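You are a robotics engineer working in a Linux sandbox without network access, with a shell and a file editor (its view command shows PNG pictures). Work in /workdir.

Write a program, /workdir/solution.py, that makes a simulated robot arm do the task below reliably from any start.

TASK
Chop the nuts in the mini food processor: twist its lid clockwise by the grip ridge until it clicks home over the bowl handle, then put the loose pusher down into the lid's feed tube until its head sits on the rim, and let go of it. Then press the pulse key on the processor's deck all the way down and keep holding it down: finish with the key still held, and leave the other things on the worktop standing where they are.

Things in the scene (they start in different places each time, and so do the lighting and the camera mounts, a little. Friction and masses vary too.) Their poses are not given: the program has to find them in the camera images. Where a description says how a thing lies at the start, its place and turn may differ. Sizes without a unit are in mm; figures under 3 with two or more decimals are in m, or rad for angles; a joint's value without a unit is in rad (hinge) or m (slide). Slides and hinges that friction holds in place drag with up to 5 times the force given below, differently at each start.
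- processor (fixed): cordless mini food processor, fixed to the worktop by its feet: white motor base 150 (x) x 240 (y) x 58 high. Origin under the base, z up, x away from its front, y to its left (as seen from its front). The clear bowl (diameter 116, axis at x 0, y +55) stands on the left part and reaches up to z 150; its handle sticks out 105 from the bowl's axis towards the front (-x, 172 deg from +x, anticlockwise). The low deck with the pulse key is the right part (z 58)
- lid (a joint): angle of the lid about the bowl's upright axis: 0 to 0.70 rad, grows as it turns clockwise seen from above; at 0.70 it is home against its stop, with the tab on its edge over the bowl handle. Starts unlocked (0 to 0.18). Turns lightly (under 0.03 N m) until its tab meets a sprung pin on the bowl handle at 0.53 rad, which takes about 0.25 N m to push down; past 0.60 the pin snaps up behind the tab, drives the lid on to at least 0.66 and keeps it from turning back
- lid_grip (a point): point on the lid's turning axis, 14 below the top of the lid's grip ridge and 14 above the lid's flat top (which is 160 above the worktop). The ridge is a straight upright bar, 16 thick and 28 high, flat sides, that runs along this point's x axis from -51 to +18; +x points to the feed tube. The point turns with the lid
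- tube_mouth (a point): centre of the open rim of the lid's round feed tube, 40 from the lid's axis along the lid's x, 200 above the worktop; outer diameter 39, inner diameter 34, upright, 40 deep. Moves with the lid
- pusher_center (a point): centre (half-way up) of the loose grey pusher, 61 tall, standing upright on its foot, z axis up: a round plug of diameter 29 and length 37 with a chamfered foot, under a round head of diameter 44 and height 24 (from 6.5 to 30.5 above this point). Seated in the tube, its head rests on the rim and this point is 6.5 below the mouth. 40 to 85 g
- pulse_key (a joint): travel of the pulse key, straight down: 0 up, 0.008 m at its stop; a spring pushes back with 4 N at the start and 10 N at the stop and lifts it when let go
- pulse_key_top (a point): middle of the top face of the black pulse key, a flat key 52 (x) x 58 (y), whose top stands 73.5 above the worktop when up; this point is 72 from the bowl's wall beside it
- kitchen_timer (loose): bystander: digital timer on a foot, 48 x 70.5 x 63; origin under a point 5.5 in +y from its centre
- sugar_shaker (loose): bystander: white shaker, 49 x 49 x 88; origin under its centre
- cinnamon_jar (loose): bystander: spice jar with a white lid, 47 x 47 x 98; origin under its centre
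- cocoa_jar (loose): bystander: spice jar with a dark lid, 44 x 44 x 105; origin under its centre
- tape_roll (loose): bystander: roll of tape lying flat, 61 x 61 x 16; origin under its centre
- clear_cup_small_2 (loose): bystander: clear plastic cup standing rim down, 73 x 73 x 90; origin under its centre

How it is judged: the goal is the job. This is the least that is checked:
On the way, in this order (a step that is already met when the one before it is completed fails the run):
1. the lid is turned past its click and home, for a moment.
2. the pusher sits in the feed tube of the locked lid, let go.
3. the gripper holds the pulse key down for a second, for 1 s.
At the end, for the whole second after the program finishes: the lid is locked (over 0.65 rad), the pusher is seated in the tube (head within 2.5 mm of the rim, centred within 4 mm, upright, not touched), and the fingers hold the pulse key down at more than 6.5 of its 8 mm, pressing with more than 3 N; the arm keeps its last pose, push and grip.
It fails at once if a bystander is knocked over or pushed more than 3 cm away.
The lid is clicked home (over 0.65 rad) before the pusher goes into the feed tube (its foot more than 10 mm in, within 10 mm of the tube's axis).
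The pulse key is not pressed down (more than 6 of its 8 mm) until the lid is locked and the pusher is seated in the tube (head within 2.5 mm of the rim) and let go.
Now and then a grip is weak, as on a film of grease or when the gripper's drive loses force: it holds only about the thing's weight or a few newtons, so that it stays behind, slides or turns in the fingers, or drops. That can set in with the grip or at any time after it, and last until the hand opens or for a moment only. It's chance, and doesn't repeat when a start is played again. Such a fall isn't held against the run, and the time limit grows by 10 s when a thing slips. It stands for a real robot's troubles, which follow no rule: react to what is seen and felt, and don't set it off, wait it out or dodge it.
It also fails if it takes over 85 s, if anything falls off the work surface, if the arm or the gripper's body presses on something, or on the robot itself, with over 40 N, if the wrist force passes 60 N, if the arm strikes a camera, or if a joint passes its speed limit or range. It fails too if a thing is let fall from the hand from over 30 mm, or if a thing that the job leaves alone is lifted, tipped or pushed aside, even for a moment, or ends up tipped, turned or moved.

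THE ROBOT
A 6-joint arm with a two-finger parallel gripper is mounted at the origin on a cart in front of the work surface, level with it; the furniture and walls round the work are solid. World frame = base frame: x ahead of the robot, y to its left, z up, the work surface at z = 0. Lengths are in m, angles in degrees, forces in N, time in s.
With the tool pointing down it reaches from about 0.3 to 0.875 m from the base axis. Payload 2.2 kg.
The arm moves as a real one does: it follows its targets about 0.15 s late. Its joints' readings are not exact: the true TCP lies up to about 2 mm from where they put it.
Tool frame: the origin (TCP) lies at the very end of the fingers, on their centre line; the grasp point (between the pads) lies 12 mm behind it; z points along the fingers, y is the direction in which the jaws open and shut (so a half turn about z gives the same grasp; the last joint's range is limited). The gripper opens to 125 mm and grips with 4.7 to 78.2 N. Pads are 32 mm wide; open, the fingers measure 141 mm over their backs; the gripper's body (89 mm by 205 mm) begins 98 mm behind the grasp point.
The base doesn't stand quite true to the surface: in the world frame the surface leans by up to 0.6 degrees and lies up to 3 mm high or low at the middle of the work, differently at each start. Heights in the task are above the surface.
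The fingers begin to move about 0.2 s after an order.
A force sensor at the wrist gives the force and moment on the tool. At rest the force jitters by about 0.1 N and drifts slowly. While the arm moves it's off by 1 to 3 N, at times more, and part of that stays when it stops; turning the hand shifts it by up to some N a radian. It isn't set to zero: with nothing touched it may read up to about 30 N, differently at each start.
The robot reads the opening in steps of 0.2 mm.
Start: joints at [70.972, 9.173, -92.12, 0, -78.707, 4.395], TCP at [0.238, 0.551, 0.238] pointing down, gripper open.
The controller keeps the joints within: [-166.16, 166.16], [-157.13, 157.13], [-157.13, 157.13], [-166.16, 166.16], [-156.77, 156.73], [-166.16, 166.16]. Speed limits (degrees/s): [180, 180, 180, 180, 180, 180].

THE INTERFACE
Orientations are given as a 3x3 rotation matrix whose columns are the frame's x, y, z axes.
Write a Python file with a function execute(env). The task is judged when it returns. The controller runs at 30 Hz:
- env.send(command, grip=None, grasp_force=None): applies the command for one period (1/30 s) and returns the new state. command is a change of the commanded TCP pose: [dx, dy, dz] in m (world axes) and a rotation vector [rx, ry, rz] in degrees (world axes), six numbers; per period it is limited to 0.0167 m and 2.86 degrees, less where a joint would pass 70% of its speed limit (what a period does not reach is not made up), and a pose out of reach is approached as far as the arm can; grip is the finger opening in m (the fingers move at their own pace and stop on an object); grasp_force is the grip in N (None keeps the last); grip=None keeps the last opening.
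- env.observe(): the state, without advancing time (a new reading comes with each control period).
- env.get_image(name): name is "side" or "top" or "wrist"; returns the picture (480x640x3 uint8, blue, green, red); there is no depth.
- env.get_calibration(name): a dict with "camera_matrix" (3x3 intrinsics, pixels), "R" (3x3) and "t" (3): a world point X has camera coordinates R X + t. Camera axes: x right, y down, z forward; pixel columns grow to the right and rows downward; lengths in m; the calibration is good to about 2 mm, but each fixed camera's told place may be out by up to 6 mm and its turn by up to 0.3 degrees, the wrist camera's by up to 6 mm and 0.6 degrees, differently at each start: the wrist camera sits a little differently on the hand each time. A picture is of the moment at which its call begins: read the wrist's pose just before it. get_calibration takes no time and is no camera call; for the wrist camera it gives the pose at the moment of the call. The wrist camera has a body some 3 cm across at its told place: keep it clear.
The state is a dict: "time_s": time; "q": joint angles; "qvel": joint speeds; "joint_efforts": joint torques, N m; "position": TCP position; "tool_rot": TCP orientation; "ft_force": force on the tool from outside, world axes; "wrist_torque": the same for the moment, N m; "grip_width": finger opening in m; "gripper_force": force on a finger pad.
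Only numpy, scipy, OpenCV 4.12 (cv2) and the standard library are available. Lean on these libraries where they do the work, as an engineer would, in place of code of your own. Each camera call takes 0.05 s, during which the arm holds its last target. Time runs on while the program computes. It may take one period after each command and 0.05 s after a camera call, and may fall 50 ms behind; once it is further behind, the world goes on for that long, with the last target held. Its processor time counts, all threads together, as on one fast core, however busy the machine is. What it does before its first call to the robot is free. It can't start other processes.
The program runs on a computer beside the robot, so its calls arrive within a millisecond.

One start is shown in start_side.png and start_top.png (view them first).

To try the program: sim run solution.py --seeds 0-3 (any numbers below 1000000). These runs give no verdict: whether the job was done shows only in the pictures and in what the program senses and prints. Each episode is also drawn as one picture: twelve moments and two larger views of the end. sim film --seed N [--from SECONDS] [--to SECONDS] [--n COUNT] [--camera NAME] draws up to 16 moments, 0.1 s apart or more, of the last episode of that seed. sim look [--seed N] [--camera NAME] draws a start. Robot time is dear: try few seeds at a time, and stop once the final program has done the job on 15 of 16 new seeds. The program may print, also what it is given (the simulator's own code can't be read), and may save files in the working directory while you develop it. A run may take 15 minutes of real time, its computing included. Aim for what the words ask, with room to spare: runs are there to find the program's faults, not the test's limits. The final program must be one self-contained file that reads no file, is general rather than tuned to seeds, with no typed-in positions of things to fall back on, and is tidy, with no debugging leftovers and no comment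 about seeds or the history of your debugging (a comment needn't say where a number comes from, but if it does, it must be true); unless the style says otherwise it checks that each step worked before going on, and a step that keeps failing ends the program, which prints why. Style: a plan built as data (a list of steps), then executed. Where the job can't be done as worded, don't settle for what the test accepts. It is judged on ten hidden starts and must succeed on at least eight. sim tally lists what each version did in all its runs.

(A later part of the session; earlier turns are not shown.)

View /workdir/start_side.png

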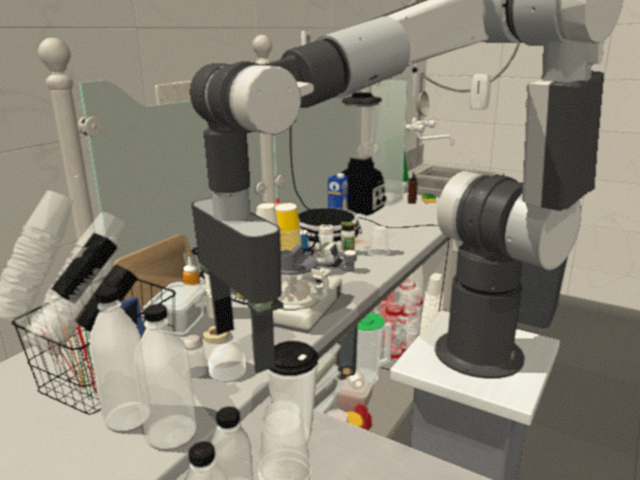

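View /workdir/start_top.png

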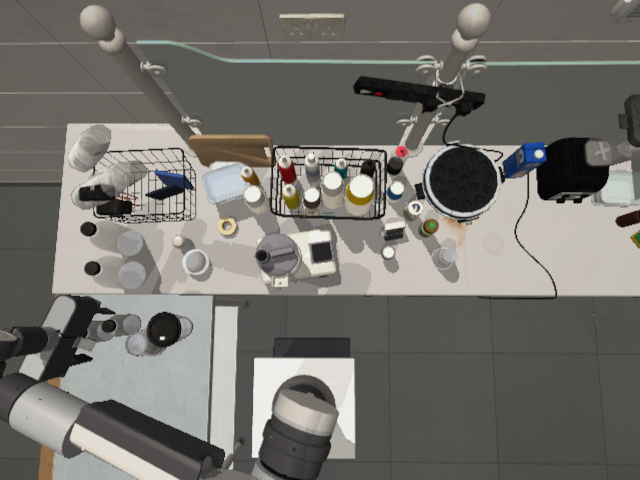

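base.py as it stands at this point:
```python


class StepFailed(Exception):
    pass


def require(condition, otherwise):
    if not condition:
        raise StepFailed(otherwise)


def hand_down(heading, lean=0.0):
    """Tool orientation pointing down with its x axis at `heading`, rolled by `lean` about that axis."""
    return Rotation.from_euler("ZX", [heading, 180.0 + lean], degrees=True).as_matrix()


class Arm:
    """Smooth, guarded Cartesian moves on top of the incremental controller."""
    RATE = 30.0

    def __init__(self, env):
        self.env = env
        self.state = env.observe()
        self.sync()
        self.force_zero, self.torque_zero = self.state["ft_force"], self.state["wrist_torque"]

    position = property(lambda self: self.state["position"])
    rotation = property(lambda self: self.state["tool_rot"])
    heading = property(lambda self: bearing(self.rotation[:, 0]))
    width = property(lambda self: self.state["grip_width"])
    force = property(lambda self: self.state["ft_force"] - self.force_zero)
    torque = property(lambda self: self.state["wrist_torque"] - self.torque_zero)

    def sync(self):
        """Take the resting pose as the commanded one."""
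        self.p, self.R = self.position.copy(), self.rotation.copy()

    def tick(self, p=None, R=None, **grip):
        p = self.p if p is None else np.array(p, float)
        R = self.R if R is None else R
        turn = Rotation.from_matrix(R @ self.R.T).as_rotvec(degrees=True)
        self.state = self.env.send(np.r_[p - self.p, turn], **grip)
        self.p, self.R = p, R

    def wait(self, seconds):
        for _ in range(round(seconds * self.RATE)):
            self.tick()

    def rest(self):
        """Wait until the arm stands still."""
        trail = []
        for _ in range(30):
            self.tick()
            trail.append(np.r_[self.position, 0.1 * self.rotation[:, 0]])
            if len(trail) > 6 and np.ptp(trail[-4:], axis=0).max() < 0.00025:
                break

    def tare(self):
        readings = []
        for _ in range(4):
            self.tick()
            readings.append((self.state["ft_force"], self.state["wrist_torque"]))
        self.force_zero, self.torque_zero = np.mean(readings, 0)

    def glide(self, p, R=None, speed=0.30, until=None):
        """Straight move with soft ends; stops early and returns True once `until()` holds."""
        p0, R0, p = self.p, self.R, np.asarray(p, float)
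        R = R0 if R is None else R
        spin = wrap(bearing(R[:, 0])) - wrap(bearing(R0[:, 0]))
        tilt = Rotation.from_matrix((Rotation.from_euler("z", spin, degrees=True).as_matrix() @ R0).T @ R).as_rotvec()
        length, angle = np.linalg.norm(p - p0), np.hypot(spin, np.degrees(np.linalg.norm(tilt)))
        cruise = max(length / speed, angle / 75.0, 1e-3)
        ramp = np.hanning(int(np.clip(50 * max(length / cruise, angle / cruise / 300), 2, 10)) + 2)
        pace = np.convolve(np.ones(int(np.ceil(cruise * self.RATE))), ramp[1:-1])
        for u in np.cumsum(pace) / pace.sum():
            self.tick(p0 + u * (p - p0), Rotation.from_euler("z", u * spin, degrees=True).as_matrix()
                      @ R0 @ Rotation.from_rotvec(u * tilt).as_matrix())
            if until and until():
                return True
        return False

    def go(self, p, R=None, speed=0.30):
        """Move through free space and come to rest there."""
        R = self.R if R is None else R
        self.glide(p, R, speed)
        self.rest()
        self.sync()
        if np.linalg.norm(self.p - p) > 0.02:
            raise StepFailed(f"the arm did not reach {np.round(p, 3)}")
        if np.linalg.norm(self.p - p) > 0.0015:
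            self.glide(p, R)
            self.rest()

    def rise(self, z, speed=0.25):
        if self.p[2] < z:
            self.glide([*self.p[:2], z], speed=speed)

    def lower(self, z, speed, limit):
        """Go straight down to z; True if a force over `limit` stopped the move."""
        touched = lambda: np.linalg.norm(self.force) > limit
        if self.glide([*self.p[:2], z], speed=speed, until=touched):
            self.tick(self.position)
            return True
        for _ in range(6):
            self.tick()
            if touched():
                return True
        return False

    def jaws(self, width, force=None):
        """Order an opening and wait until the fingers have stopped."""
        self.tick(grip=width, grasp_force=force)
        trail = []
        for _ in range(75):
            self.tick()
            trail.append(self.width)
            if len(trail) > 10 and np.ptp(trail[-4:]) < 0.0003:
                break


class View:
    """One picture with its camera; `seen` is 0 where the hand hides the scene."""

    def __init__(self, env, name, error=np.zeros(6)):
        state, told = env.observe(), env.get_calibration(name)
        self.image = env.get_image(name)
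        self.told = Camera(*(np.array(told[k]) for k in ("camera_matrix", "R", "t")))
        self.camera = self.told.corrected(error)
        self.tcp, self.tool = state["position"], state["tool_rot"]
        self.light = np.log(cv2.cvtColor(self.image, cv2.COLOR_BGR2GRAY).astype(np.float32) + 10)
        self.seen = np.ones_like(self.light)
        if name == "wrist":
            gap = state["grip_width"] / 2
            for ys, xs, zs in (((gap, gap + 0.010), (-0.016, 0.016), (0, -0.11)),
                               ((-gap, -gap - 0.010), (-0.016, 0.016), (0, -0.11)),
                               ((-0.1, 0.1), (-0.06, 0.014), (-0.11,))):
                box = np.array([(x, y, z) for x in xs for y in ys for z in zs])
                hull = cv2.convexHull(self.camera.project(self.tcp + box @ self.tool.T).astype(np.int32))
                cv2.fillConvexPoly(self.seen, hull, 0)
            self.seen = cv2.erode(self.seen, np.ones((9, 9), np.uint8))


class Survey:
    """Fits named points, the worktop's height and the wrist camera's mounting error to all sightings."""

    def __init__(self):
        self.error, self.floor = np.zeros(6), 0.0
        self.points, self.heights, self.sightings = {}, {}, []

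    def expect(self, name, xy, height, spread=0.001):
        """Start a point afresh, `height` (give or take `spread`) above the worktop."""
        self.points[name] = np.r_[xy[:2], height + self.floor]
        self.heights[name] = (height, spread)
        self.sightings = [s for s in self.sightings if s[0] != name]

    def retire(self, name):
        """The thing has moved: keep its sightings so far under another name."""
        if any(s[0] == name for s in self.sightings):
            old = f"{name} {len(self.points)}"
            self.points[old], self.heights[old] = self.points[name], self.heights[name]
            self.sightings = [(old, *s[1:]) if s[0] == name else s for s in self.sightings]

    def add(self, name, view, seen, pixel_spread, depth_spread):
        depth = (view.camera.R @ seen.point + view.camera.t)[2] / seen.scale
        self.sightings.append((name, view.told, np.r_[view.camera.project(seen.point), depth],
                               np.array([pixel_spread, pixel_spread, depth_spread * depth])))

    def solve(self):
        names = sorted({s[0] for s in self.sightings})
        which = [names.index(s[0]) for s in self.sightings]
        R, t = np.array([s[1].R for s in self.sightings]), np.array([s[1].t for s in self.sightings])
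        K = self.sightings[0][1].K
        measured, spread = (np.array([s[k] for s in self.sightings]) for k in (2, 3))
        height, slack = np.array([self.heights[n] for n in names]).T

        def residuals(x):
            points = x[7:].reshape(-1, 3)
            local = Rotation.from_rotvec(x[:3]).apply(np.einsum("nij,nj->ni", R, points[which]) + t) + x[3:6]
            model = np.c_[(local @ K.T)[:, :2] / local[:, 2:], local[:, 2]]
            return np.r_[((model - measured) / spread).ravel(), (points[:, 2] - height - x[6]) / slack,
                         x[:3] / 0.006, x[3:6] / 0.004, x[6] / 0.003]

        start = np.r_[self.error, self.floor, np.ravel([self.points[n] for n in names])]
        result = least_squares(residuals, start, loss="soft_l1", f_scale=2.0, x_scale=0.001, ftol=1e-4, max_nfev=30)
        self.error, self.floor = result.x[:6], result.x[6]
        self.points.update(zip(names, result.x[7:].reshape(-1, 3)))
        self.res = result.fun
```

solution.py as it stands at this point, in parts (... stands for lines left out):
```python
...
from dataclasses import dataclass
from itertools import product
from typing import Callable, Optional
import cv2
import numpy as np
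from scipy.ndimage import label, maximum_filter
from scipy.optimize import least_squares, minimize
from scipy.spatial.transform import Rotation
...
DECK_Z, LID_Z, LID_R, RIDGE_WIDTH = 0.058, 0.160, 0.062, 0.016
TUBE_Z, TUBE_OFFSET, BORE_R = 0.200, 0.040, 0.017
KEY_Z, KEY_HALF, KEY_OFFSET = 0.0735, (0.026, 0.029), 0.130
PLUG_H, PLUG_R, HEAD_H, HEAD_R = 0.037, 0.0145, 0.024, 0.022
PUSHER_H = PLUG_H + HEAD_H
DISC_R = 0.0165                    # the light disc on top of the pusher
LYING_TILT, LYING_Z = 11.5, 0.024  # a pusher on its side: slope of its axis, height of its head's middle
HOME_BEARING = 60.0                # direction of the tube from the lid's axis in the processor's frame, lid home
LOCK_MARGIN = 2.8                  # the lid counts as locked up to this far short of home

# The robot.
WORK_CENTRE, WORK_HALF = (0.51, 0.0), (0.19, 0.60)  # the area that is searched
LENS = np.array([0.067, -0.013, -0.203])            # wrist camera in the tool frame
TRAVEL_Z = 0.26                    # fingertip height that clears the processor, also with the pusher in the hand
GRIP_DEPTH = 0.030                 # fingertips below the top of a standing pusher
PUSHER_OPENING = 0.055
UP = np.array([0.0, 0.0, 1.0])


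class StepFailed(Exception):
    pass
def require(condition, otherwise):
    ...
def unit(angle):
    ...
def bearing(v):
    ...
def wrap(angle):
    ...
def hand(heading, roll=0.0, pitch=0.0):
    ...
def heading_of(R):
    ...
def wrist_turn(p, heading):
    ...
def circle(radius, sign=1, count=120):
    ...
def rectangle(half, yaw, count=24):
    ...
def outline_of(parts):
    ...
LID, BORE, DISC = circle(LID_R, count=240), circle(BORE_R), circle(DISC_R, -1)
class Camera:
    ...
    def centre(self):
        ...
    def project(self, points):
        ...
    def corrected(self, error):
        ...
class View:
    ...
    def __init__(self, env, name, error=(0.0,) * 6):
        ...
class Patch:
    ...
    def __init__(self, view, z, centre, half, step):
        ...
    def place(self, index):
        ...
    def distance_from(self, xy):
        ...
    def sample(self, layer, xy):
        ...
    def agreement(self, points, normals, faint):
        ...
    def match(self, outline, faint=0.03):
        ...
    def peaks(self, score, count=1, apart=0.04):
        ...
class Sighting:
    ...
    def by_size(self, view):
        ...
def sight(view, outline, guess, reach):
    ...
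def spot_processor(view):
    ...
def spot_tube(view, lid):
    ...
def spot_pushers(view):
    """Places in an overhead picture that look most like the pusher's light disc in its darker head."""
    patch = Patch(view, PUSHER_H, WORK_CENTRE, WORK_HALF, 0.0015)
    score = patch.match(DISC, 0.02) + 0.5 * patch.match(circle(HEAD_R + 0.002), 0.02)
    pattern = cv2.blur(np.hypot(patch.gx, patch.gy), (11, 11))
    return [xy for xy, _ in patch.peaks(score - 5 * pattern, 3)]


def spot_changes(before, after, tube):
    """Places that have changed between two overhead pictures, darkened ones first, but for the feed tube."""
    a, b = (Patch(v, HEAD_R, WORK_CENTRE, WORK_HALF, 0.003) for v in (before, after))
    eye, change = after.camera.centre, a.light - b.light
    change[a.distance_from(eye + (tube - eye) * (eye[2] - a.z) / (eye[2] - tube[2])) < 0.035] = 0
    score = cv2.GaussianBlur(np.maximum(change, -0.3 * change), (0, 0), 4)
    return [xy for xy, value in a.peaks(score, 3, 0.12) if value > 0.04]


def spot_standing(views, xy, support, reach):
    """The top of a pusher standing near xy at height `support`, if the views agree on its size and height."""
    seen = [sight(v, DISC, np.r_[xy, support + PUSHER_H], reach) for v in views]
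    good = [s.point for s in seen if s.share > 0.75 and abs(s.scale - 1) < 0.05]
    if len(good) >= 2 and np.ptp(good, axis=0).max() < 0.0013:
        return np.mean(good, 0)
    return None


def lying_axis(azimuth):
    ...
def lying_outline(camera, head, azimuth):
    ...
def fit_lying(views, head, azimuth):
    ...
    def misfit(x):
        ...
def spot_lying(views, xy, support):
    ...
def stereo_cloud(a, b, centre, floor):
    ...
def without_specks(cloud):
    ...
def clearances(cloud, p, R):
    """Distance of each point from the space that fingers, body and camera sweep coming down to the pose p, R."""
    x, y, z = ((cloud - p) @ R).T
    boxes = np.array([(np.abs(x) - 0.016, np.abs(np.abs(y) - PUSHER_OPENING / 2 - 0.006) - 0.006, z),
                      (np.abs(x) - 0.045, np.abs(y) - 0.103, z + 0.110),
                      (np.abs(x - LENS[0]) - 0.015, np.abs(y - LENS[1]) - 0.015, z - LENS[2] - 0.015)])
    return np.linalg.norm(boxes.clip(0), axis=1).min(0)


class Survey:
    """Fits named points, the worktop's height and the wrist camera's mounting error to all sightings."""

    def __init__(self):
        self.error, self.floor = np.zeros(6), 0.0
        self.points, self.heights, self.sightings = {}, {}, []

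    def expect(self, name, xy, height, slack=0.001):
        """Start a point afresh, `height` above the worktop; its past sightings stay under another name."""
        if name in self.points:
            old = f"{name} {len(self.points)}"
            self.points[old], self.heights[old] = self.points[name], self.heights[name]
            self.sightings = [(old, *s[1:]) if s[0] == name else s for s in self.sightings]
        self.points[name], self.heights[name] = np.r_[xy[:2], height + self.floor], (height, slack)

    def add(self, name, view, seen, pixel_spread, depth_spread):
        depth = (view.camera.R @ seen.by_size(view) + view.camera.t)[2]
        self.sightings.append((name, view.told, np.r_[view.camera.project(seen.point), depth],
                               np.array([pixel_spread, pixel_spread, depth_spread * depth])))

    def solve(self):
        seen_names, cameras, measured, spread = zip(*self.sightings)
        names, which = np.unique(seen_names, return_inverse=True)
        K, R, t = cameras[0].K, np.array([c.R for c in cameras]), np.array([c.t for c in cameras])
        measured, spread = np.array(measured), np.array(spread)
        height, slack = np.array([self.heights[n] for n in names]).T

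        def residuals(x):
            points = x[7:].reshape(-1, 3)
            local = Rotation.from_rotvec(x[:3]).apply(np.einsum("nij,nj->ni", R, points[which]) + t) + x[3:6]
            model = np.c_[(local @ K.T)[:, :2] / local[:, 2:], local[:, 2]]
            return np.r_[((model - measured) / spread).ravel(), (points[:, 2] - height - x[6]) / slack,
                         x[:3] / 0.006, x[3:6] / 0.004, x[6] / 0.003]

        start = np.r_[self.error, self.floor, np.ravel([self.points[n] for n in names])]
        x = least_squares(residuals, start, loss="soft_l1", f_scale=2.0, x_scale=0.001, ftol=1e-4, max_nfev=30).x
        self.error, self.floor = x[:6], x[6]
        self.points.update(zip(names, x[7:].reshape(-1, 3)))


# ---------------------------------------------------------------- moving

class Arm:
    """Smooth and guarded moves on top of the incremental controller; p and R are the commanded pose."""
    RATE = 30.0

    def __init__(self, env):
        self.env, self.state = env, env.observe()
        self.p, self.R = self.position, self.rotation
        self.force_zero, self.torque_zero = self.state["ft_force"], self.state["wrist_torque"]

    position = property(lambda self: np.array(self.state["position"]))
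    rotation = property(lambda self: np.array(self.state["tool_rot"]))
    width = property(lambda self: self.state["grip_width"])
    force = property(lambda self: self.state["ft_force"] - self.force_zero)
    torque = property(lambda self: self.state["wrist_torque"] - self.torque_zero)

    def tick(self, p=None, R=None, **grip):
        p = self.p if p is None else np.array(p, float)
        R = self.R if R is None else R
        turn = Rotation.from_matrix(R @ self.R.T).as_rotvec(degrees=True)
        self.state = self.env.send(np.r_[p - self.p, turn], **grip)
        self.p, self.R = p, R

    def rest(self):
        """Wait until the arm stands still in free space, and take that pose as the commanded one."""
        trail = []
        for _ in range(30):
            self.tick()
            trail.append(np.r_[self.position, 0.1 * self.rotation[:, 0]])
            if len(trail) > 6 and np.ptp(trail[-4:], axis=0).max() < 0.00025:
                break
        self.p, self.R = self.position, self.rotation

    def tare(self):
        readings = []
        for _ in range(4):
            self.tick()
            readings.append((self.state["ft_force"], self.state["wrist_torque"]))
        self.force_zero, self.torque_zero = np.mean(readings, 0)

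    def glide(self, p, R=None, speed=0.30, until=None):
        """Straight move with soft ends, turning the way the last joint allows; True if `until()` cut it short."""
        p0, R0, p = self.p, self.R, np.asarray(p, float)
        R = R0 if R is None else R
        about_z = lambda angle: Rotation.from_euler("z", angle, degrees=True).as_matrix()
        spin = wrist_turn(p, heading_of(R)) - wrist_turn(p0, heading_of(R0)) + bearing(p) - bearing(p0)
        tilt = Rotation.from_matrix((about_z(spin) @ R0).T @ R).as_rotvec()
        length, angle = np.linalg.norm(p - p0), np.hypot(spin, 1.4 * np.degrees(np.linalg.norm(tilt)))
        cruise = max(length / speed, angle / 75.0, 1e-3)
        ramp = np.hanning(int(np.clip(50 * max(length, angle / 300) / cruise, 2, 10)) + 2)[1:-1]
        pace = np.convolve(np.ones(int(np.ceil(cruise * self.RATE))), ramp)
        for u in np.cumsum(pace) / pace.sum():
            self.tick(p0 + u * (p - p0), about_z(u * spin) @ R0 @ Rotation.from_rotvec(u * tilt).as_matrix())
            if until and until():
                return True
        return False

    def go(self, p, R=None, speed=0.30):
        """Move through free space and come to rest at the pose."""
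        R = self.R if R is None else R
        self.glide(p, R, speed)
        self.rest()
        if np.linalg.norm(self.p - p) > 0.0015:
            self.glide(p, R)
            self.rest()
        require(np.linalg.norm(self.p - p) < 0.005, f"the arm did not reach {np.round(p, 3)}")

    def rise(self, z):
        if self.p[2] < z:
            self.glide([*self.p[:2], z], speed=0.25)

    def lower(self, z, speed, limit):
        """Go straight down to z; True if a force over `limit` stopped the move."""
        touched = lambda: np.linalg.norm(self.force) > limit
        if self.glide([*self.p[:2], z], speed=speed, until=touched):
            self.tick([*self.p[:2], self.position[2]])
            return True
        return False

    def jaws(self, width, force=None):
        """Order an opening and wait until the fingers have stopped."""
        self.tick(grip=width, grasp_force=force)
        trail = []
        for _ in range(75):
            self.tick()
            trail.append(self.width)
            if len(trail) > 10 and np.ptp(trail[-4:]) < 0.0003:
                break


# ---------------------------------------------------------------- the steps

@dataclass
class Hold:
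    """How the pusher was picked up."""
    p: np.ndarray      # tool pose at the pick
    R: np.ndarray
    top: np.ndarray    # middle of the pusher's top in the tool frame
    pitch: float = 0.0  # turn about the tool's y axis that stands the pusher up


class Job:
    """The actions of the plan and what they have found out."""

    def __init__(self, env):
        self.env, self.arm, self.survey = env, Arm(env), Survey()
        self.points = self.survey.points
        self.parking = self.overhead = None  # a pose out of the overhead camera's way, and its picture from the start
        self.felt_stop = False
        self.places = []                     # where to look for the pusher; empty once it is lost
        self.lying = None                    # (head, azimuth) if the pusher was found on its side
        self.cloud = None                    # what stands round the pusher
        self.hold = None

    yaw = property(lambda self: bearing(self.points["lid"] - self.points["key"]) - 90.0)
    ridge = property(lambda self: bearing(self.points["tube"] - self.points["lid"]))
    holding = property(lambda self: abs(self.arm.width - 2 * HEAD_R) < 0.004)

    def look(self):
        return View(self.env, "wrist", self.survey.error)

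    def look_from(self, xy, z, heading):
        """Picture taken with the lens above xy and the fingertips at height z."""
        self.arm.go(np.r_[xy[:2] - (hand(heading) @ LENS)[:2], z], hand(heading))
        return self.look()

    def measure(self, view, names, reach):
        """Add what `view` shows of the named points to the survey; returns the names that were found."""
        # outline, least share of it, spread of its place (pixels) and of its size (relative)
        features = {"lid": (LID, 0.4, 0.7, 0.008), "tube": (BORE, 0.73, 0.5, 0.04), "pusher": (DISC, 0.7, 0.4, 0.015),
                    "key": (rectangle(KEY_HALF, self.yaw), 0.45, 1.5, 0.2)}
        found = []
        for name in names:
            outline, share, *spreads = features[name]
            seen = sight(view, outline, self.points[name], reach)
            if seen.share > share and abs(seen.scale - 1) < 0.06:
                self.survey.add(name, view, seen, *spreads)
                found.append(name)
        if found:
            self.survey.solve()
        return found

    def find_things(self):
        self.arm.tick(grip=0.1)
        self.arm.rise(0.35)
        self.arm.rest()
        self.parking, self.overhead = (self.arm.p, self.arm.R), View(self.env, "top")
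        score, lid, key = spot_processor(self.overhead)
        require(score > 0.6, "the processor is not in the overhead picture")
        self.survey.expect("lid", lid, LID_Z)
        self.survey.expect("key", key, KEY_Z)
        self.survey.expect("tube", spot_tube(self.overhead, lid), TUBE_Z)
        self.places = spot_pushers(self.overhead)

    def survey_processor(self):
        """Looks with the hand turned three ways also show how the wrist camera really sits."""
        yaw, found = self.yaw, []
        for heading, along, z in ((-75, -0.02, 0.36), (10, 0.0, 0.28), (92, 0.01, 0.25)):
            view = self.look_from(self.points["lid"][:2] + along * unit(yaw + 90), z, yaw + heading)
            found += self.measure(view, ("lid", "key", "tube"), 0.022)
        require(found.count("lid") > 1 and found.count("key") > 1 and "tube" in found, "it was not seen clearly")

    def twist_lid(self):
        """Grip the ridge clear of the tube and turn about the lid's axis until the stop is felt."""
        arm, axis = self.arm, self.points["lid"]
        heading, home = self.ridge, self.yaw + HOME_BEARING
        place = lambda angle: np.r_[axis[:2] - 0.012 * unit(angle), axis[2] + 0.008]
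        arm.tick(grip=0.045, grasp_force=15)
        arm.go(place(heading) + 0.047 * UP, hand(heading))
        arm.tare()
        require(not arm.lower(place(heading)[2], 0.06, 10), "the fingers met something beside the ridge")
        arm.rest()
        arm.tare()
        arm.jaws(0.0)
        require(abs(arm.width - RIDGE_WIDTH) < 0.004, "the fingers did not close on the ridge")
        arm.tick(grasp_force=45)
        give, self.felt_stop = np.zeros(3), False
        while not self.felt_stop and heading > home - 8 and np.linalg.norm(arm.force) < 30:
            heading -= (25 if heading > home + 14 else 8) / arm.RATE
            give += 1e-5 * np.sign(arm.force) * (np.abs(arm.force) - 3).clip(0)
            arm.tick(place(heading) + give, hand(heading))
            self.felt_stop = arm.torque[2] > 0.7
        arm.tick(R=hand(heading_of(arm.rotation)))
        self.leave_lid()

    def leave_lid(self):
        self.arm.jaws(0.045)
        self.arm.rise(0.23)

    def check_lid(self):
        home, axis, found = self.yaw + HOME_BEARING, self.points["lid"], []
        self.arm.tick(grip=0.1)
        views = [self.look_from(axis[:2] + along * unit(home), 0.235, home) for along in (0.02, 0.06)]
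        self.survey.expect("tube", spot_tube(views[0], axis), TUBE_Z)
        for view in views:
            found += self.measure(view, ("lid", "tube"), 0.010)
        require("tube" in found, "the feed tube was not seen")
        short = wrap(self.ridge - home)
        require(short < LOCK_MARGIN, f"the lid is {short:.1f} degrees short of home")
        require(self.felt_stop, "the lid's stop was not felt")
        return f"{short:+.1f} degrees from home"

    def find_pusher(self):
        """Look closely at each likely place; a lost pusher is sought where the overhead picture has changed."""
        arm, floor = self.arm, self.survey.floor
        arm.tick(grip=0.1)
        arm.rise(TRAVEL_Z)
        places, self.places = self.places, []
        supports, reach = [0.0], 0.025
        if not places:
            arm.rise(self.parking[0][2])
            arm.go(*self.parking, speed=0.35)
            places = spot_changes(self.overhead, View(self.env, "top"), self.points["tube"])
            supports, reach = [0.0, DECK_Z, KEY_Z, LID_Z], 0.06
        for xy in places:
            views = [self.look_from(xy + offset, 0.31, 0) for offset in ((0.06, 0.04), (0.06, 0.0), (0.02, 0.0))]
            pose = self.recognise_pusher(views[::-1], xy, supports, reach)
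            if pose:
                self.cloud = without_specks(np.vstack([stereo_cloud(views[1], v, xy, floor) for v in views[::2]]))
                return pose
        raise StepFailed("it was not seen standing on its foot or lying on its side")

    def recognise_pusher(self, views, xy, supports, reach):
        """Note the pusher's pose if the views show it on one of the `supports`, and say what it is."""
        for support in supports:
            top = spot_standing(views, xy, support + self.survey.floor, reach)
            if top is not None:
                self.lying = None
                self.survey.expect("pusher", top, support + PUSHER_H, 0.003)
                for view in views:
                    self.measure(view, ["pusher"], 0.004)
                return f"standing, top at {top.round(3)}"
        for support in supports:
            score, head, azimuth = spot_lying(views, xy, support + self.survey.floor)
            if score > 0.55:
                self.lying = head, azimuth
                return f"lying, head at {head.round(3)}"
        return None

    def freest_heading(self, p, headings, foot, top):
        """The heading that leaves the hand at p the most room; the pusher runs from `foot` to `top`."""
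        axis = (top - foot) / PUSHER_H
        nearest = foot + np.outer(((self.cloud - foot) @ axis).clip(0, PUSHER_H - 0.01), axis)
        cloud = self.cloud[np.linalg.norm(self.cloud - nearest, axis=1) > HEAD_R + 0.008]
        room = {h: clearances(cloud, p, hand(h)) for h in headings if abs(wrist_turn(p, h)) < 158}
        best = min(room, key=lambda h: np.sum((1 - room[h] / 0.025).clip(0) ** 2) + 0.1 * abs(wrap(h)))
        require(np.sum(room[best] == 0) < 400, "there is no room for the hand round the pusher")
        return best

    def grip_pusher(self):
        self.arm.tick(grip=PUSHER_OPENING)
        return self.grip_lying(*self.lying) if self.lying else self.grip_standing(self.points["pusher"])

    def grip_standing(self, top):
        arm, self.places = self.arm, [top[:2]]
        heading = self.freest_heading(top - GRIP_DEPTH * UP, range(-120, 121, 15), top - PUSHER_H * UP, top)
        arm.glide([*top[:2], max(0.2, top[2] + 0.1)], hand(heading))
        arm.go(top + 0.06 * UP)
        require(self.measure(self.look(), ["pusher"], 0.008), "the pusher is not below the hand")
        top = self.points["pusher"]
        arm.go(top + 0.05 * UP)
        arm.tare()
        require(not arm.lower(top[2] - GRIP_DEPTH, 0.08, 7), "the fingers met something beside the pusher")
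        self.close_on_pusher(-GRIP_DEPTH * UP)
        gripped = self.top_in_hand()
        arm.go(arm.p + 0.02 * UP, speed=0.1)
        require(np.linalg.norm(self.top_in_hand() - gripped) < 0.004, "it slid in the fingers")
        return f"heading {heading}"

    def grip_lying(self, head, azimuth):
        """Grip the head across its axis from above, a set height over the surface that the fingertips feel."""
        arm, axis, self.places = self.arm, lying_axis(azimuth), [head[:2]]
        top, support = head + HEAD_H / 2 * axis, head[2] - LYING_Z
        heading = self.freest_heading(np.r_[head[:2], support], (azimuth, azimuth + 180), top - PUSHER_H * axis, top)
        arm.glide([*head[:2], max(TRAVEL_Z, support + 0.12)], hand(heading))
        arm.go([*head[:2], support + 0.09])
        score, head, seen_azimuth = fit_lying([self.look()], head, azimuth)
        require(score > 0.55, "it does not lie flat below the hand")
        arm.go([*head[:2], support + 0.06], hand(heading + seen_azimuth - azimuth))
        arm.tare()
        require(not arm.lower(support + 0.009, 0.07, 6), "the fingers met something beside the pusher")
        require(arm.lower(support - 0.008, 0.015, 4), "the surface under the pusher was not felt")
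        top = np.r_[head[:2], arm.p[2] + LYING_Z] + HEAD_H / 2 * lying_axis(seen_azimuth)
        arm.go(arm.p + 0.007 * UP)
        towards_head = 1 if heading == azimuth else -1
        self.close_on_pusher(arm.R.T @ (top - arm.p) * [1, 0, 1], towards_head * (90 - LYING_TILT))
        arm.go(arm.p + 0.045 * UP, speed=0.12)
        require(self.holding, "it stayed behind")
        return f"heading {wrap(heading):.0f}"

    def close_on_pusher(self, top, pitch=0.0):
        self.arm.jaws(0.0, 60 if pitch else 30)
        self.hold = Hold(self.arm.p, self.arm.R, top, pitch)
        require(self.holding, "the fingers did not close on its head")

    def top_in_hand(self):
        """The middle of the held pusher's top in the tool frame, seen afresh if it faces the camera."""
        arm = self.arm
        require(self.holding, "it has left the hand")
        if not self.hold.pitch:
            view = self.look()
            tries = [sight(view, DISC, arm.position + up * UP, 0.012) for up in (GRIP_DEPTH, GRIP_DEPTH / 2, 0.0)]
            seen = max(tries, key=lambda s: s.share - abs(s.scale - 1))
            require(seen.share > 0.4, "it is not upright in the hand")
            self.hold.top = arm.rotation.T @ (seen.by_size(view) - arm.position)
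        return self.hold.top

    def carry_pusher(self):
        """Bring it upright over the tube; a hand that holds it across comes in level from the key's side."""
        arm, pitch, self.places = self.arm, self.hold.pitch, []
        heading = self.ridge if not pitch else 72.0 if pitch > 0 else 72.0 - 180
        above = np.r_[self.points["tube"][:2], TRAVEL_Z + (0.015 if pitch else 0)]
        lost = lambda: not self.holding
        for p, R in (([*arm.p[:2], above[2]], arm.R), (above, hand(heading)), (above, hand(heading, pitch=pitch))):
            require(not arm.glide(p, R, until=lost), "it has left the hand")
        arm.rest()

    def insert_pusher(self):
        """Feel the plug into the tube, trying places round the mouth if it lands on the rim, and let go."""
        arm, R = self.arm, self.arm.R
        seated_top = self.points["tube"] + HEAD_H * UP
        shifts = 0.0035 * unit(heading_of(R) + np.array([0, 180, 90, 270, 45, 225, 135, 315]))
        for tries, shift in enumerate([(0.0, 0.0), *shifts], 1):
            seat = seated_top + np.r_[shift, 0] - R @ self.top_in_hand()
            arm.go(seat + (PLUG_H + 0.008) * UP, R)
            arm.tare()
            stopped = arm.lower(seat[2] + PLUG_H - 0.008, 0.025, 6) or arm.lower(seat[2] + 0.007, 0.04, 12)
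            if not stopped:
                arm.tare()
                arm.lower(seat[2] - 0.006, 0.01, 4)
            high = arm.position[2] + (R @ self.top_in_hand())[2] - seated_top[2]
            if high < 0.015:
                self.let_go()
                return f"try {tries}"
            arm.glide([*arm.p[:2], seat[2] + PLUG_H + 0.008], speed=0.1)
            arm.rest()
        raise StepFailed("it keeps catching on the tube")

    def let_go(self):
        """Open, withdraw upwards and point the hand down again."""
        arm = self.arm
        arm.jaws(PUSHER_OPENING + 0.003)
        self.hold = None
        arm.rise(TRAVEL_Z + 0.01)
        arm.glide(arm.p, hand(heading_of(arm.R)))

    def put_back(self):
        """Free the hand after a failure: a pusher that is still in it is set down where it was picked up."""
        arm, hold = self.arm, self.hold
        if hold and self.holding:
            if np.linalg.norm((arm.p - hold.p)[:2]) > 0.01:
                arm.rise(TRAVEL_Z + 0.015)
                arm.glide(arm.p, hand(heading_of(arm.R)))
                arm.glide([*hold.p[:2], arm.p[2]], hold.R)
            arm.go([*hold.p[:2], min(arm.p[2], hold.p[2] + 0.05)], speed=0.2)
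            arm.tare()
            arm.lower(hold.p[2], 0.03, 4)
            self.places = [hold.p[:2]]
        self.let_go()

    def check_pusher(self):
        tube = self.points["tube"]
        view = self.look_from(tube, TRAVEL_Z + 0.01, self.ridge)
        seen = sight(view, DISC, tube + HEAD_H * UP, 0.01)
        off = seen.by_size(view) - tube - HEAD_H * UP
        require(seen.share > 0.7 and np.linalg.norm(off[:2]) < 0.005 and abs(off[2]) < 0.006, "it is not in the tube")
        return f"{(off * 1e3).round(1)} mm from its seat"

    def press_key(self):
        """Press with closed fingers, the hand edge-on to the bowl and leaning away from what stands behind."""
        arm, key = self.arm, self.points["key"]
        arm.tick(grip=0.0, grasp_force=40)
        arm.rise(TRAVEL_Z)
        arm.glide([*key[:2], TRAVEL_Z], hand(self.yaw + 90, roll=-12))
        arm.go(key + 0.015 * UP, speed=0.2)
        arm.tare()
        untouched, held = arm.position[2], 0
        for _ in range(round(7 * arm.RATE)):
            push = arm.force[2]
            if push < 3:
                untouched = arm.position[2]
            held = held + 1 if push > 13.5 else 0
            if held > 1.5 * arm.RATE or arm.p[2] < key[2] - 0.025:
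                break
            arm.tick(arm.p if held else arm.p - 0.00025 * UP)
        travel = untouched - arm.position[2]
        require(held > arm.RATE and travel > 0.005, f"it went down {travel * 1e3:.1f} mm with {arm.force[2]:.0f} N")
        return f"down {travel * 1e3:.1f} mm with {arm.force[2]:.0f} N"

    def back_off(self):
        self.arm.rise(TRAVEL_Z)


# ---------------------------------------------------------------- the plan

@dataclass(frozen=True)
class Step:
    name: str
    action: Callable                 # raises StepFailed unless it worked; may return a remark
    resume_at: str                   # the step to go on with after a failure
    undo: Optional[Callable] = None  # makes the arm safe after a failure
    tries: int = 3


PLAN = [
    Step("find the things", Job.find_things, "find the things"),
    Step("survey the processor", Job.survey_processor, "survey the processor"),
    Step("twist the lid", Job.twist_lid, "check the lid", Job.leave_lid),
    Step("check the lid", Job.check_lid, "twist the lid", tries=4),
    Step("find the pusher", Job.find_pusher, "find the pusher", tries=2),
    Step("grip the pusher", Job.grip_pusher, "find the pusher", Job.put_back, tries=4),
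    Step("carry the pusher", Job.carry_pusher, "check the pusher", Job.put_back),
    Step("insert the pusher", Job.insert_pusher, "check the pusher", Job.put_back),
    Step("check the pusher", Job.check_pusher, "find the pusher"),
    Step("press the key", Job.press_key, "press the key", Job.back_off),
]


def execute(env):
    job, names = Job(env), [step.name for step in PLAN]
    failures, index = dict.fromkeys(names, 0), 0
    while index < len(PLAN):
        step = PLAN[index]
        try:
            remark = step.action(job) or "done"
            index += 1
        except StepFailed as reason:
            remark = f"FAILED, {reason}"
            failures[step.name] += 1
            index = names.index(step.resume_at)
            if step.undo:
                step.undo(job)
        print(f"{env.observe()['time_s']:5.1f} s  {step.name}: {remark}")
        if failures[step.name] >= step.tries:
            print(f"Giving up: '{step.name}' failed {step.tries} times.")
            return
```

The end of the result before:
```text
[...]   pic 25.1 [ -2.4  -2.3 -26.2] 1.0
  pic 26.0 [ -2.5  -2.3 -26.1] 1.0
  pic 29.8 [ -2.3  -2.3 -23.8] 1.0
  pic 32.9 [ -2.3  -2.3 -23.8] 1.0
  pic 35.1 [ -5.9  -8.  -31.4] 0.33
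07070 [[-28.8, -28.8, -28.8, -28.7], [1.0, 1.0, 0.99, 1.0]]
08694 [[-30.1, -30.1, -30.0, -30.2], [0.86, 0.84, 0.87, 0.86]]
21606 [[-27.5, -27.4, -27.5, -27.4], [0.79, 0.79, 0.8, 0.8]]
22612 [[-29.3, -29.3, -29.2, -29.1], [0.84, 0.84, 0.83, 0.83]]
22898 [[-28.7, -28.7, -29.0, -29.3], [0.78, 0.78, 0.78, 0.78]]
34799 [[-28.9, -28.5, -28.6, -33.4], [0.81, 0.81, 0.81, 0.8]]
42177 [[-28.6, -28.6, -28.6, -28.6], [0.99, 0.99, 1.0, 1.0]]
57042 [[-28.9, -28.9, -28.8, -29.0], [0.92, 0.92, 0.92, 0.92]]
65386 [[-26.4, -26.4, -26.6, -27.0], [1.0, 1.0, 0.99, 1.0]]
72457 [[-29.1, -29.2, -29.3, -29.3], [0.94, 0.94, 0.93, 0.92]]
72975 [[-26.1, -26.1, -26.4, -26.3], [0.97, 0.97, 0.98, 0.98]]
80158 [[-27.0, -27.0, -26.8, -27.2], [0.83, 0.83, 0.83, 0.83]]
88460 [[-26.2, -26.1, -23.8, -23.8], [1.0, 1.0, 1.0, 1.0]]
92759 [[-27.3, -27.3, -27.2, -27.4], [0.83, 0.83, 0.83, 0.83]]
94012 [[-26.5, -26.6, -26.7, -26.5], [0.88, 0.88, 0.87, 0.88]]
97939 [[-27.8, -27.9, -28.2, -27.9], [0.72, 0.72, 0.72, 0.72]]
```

```bash
cd /workdir; python3 - <<'E'
s=open('solution.py').read()
def rep(a,b):
    global s
    assert s.count(a)==1,a
    s=s.replace(a,b)
rep('''    p: np.ndarray      # tool pose at the pick
    R: np.ndarray
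    top: np.ndarray    # middle of the pusher's top in the tool frame
    pitch: float = 0.0  # turn about the tool's y axis that stands the pusher up
''','''    p: np.ndarray    # tool pose at the pick
    R: np.ndarray
    force: float     # the grip that was ordered
    top: np.ndarray  # middle of the pusher's top in the tool frame
    pitch: float     # turn about the tool's y axis that stands the pusher up
''')
rep('''    holding = property(lambda self: abs(self.arm.width - 2 * HEAD_R) < 0.004)
''','''    holding = property(lambda self: abs(self.arm.width - 2 * HEAD_R) < 0.004)
    firm = property(lambda self: self.holding and self.arm.state["gripper_force"] > 0.6 * self.hold.force)
''')
rep('''        self.close_on_pusher(-GRIP_DEPTH * UP)
        gripped = self.top_in_hand()
        arm.go(arm.p + 0.02 * UP, speed=0.1)
        require(np.linalg.norm(self.top_in_hand() - gripped) < 0.004, "it slid in the fingers")
''','''        self.close_on_pusher(30, np.array([0.0, 0.0, -GRIP_DEPTH]), 0.0)
''')
rep('''        self.close_on_pusher(arm.R.T @ (top - arm.p) * [1, 0, 1], towards_head * (90 - LYING_TILT))
        arm.go(arm.p + 0.045 * UP, speed=0.12)
        require(self.holding, "it stayed behind")
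''','''        self.close_on_pusher(60, arm.R.T @ (top - arm.p) * [1, 0, 1], towards_head * (90 - LYING_TILT))
''')
rep('''    def close_on_pusher(self, top, pitch=0.0):
        self.arm.jaws(0.0, 60 if pitch else 30)
        self.hold = Hold(self.arm.p, self.arm.R, top, pitch)
''','''    def close_on_pusher(self, force, top, pitch):
        self.arm.jaws(0.0, force)
        self.hold = Hold(self.arm.p, self.arm.R, force, top, pitch)
''')
old=s[s.index("    def carry_pusher"):s.index("    def insert_pusher")]
rep(old,'''    def lift_pusher(self):
        """Lift a little, then to carrying height, feeling and looking whether the grip holds."""
        arm, gripped = self.arm, self.top_in_hand()
        for z, speed in ((arm.p[2] + 0.02, 0.1), (CARRY_Z, 0.3)):
            require(not arm.glide([*arm.p[:2], z], speed=speed, until=lambda: not self.firm), "the grip gave way")
            arm.wait(0.1)
            require(np.linalg.norm(self.top_in_hand() - gripped) < 0.004, "it slid in the fingers")
            self.places = []

    def carry_pusher(self):
        """Bring it upright over the tube; a hand that holds it across comes in level from the key's side."""
        arm, pitch = self.arm, self.hold.pitch
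        heading = self.ridge
        if pitch:
            heading = LEVEL_HEADING if pitch > 0 else LEVEL_HEADING - 180
        above = np.r_[self.points["tube"][:2], CARRY_Z]
        for R in (hand(heading), hand(heading, pitch=pitch)):
            require(not arm.glide(above, R, until=lambda: not self.holding), "it has left the hand")
        arm.rest()

''')
rep('''TRAVEL_Z = 0.26                    # fingertip height that clears the processor, also with the pusher in the hand
''','''CARRY_Z = 0.27                     # fingertip height that clears the processor, also with the pusher in the hand
LEVEL_HEADING = 72.0               # a level hand points this way at the tube, clear of the base and the worktop's back
''')
s=s.replace("TRAVEL_Z + 0.015","CARRY_Z").replace("TRAVEL_Z + 0.01","CARRY_Z").replace("TRAVEL_Z","CARRY_Z")
rep('''    def rest(self):''','''    def wait(self, seconds):
        for _ in range(round(seconds * self.RATE)):
            self.tick()

    def rest(self):''')
rep('''    Step("grip the pusher", Job.grip_pusher, "find the pusher", Job.put_back, tries=4),
''','''    Step("grip the pusher", Job.grip_pusher, "find the pusher", Job.put_back),
    Step("lift the pusher", Job.lift_pusher, "find the pusher", Job.put_back),
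''')
old=s[s.index("def spot_changes"):s.index("def spot_standing")]
rep(old,'''def spot_darkened(before, after, tube):
    """Places that have darkened between two overhead pictures, other than the feed tube."""
    a, b = (Patch(v, HEAD_R, WORK_CENTRE, WORK_HALF, 0.003) for v in (before, after))
    eye, change = after.camera.centre, a.light - b.light
    change[a.distance_from(eye + (tube - eye) * (eye[2] - a.z) / (eye[2] - tube[2])) < 0.035] = 0
    return [xy for xy, value in a.peaks(cv2.GaussianBlur(change, (0, 0), 4), 2, 0.12) if value > 0.15]


''')
rep('''            places = spot_changes(self.overhead, View(self.env, "top"), self.points["tube"])
''','''            now = View(self.env, "top")
            places = spot_darkened(self.overhead, now, self.points["tube"]) + spot_pushers(now)[:1]
''')
rep('a lost pusher is sought where the overhead picture has changed.','a lost pusher is first sought in a new overhead picture.')
old=s[s.index("def execute(env):"):]
rep(old,'''def run(job, plan):
    """Go through the plan; raises StepFailed when a step has used up its tries."""
    names = [step.name for step in plan]
    failures, index = dict.fromkeys(names, 0), 0
    report = lambda step, remark: print(f"{job.arm.state['time_s']:5.1f} s  {step.name}: {remark}")
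    while index < len(plan):
        step = plan[index]
        try:
            report(step, step.action(job) or "done")
            index += 1
        except StepFailed as reason:
            report(step, f"FAILED, {reason}")
            if step.undo:
                step.undo(job)
            failures[step.name] += 1
            require(failures[step.name] < step.tries, f"'{step.name}' failed {step.tries} times: {reason}")
            index = names.index(step.resume_at)


def execute(env):
    try:
        run(Job(env), PLAN)
    except StepFailed as reason:
        print(f"Giving up: {reason}")
''')
open('solution.py','w').write(s)
E
cat > inject2.py <<'E'


_exec2 = execute
def execute(env):
    """Development only: inject faults, then park and compare overhead pictures."""
    tag = int(abs(env.observe()['ft_force'][0])*1e7) % 100000
    mode = MODES[tag]; print('mode', mode)
    st = dict(step=None, n=0, done=set(), job=None)
    for i, s in enumerate(PLAN):
        def a(job, s=s):
            if st['step']: st['done'].add(st['step'])
            st.update(step=s.name, n=0, job=job)
            if 'rim' in mode and s.name == 'insert the pusher' and s.name not in st['done']:
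                t = job.points['tube'].copy(); job.points['tube'] = t + [0.0045, -0.0045, 0]
                try: return s.action(job)
                finally: job.points['tube'] = t
            return s.action(job)
        PLAN[i] = Step(s.name, a, s.resume_at, s.undo, s.tries)
    class W:
        def __getattr__(s, k): return getattr(env, k)
        def send(s, cmd, **k):
            st['n'] += 1; step, n = st['step'], st['n']
            if step not in st['done']:
                if 'lid' in mode and step == 'twist the lid' and k.get('grasp_force') == 45: k = dict(grasp_force=4.7)
                if 'behind' in mode and step == 'lift the pusher' and n == 1: k = dict(grip=0.0455)
                if 'weak' in mode and step == 'lift the pusher' and n == 25: k = dict(grasp_force=4.7)
                if 'tube' in mode and step == 'insert the pusher':
                    if n == 28: k = dict(grip=0.0465)
                    if n == 34: k = dict(grip=0.0)
            return env.send(cmd, **k)
    _exec2(W())
    job = st['job']; job.arm.rise(0.35); job.arm.go(*job.parking); env.get_image('top')
E
(cat solution.py inject2.py; echo "MODES={34799:'lid rim',88460:'behind',57042:'weak',21606:'tube'}"; cat rec.py) > dev_inj.py;  sim run dev_inj.py --seeds 300-303 | cut -c1-200| grep -v -e 'find the things: done' -e 'survey.*done' -e drawn -e printed
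```

```text
seed 300: ran (63.22 s, 0.17 s of it while the program computed)
  peaks (forces smoothed over 0.04 s; joint_speed as a share of its limit): {'wrist_N': 24.38, 'joint_speed': 0.46}
    tag 34799
    mode lid rim
     15.5 s  twist the lid: done
     17.2 s  check the lid: FAILED, the lid's stop was not felt
     21.4 s  twist the lid: done
     23.1 s  check the lid: +0.4 degrees from home
     28.3 s  find the pusher: standing, top at [ 0.528 -0.411  0.061]
     33.3 s  grip the pusher: heading 45
     35.0 s  lift the pusher: done
     37.8 s  carry the pusher: done
     48.9 s  insert the pusher: try 4
     49.8 s  check the pusher: [ 1.6 -1.8  2.4] mm from its seat
     57.2 s  press the key: down 8.3 mm with 22 N
seed 301: ran (60.25 s, 0.35 s of it while the program computed)
  peaks (forces smoothed over 0.04 s; joint_speed as a share of its limit): {'wrist_N': 22.87, 'joint_speed': 0.55}
    tag 88460
    mode behind
     14.1 s  twist the lid: done
     15.7 s  check the lid: -0.2 degrees from home
     20.3 s  find the pusher: standing, top at [ 0.39  -0.472  0.059]
     25.2 s  grip the pusher: heading 0
     25.5 s  lift the pusher: FAILED, the grip gave way
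     31.5 s  find the pusher: standing, top at [ 0.389 -0.473  0.059]
     36.4 s  grip the pusher: heading 0
     38.1 s  lift the pusher: done
     40.9 s  carry the pusher: done
     45.6 s  insert the pusher: try 1
     46.4 s  check the pusher: [0.5 0.4 1.1] mm from its seat
     54.0 s  press the key: down 8.4 mm with 21 N
seed 302: ran (60.28 s, 0.33 s of it while the program computed)
  peaks (forces smoothed over 0.04 s; joint_speed as a share of its limit): {'wrist_N': 23.5, 'joint_speed': 0.46}
    tag 57042
    mode weak
     14.5 s  twist the lid: done
     16.2 s  check the lid: +0.6 degrees from home
     20.1 s  find the pusher: standing, top at [ 0.393 -0.226  0.06 ]
     24.6 s  grip the pusher: heading 0
     25.5 s  lift the pusher: FAILED, the grip gave way
     32.8 s  find the pusher: standing, top at [ 0.393 -0.226  0.06 ]
     37.3 s  grip the pusher: heading 0
     39.1 s  lift the pusher: done
     41.2 s  carry the pusher: done
     46.0 s  insert the pusher: try 1
     46.9 s  check the pusher: [0.3 0.9 0.1] mm from its seat
     54.2 s  press the key: down 8.3 mm with 21 N
seed 303: ran (48.31 s, 0.17 s of it while the program computed)
  peaks (forces smoothed over 0.04 s; joint_speed as a share of its limit): {'wrist_N': 23.36, 'joint_speed': 0.45}
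    tag 21606
    mode tube
     14.8 s  twist the lid: done
     16.5 s  check the lid: +0.5 degrees from home
     21.5 s  find the pusher: standing, top at [ 0.411 -0.394  0.06 ]
     26.1 s  grip the pusher: heading 15
     27.8 s  lift the pusher: done
     30.5 s  carry the pusher: done
     32.4 s  insert the pusher: FAILED, it has left the hand
     34.7 s  check the pusher: [ 2.1 -1.1  1.6] mm from its seat
     42.3 s  press the key: down 8.3 mm with 21 N
4 run
```

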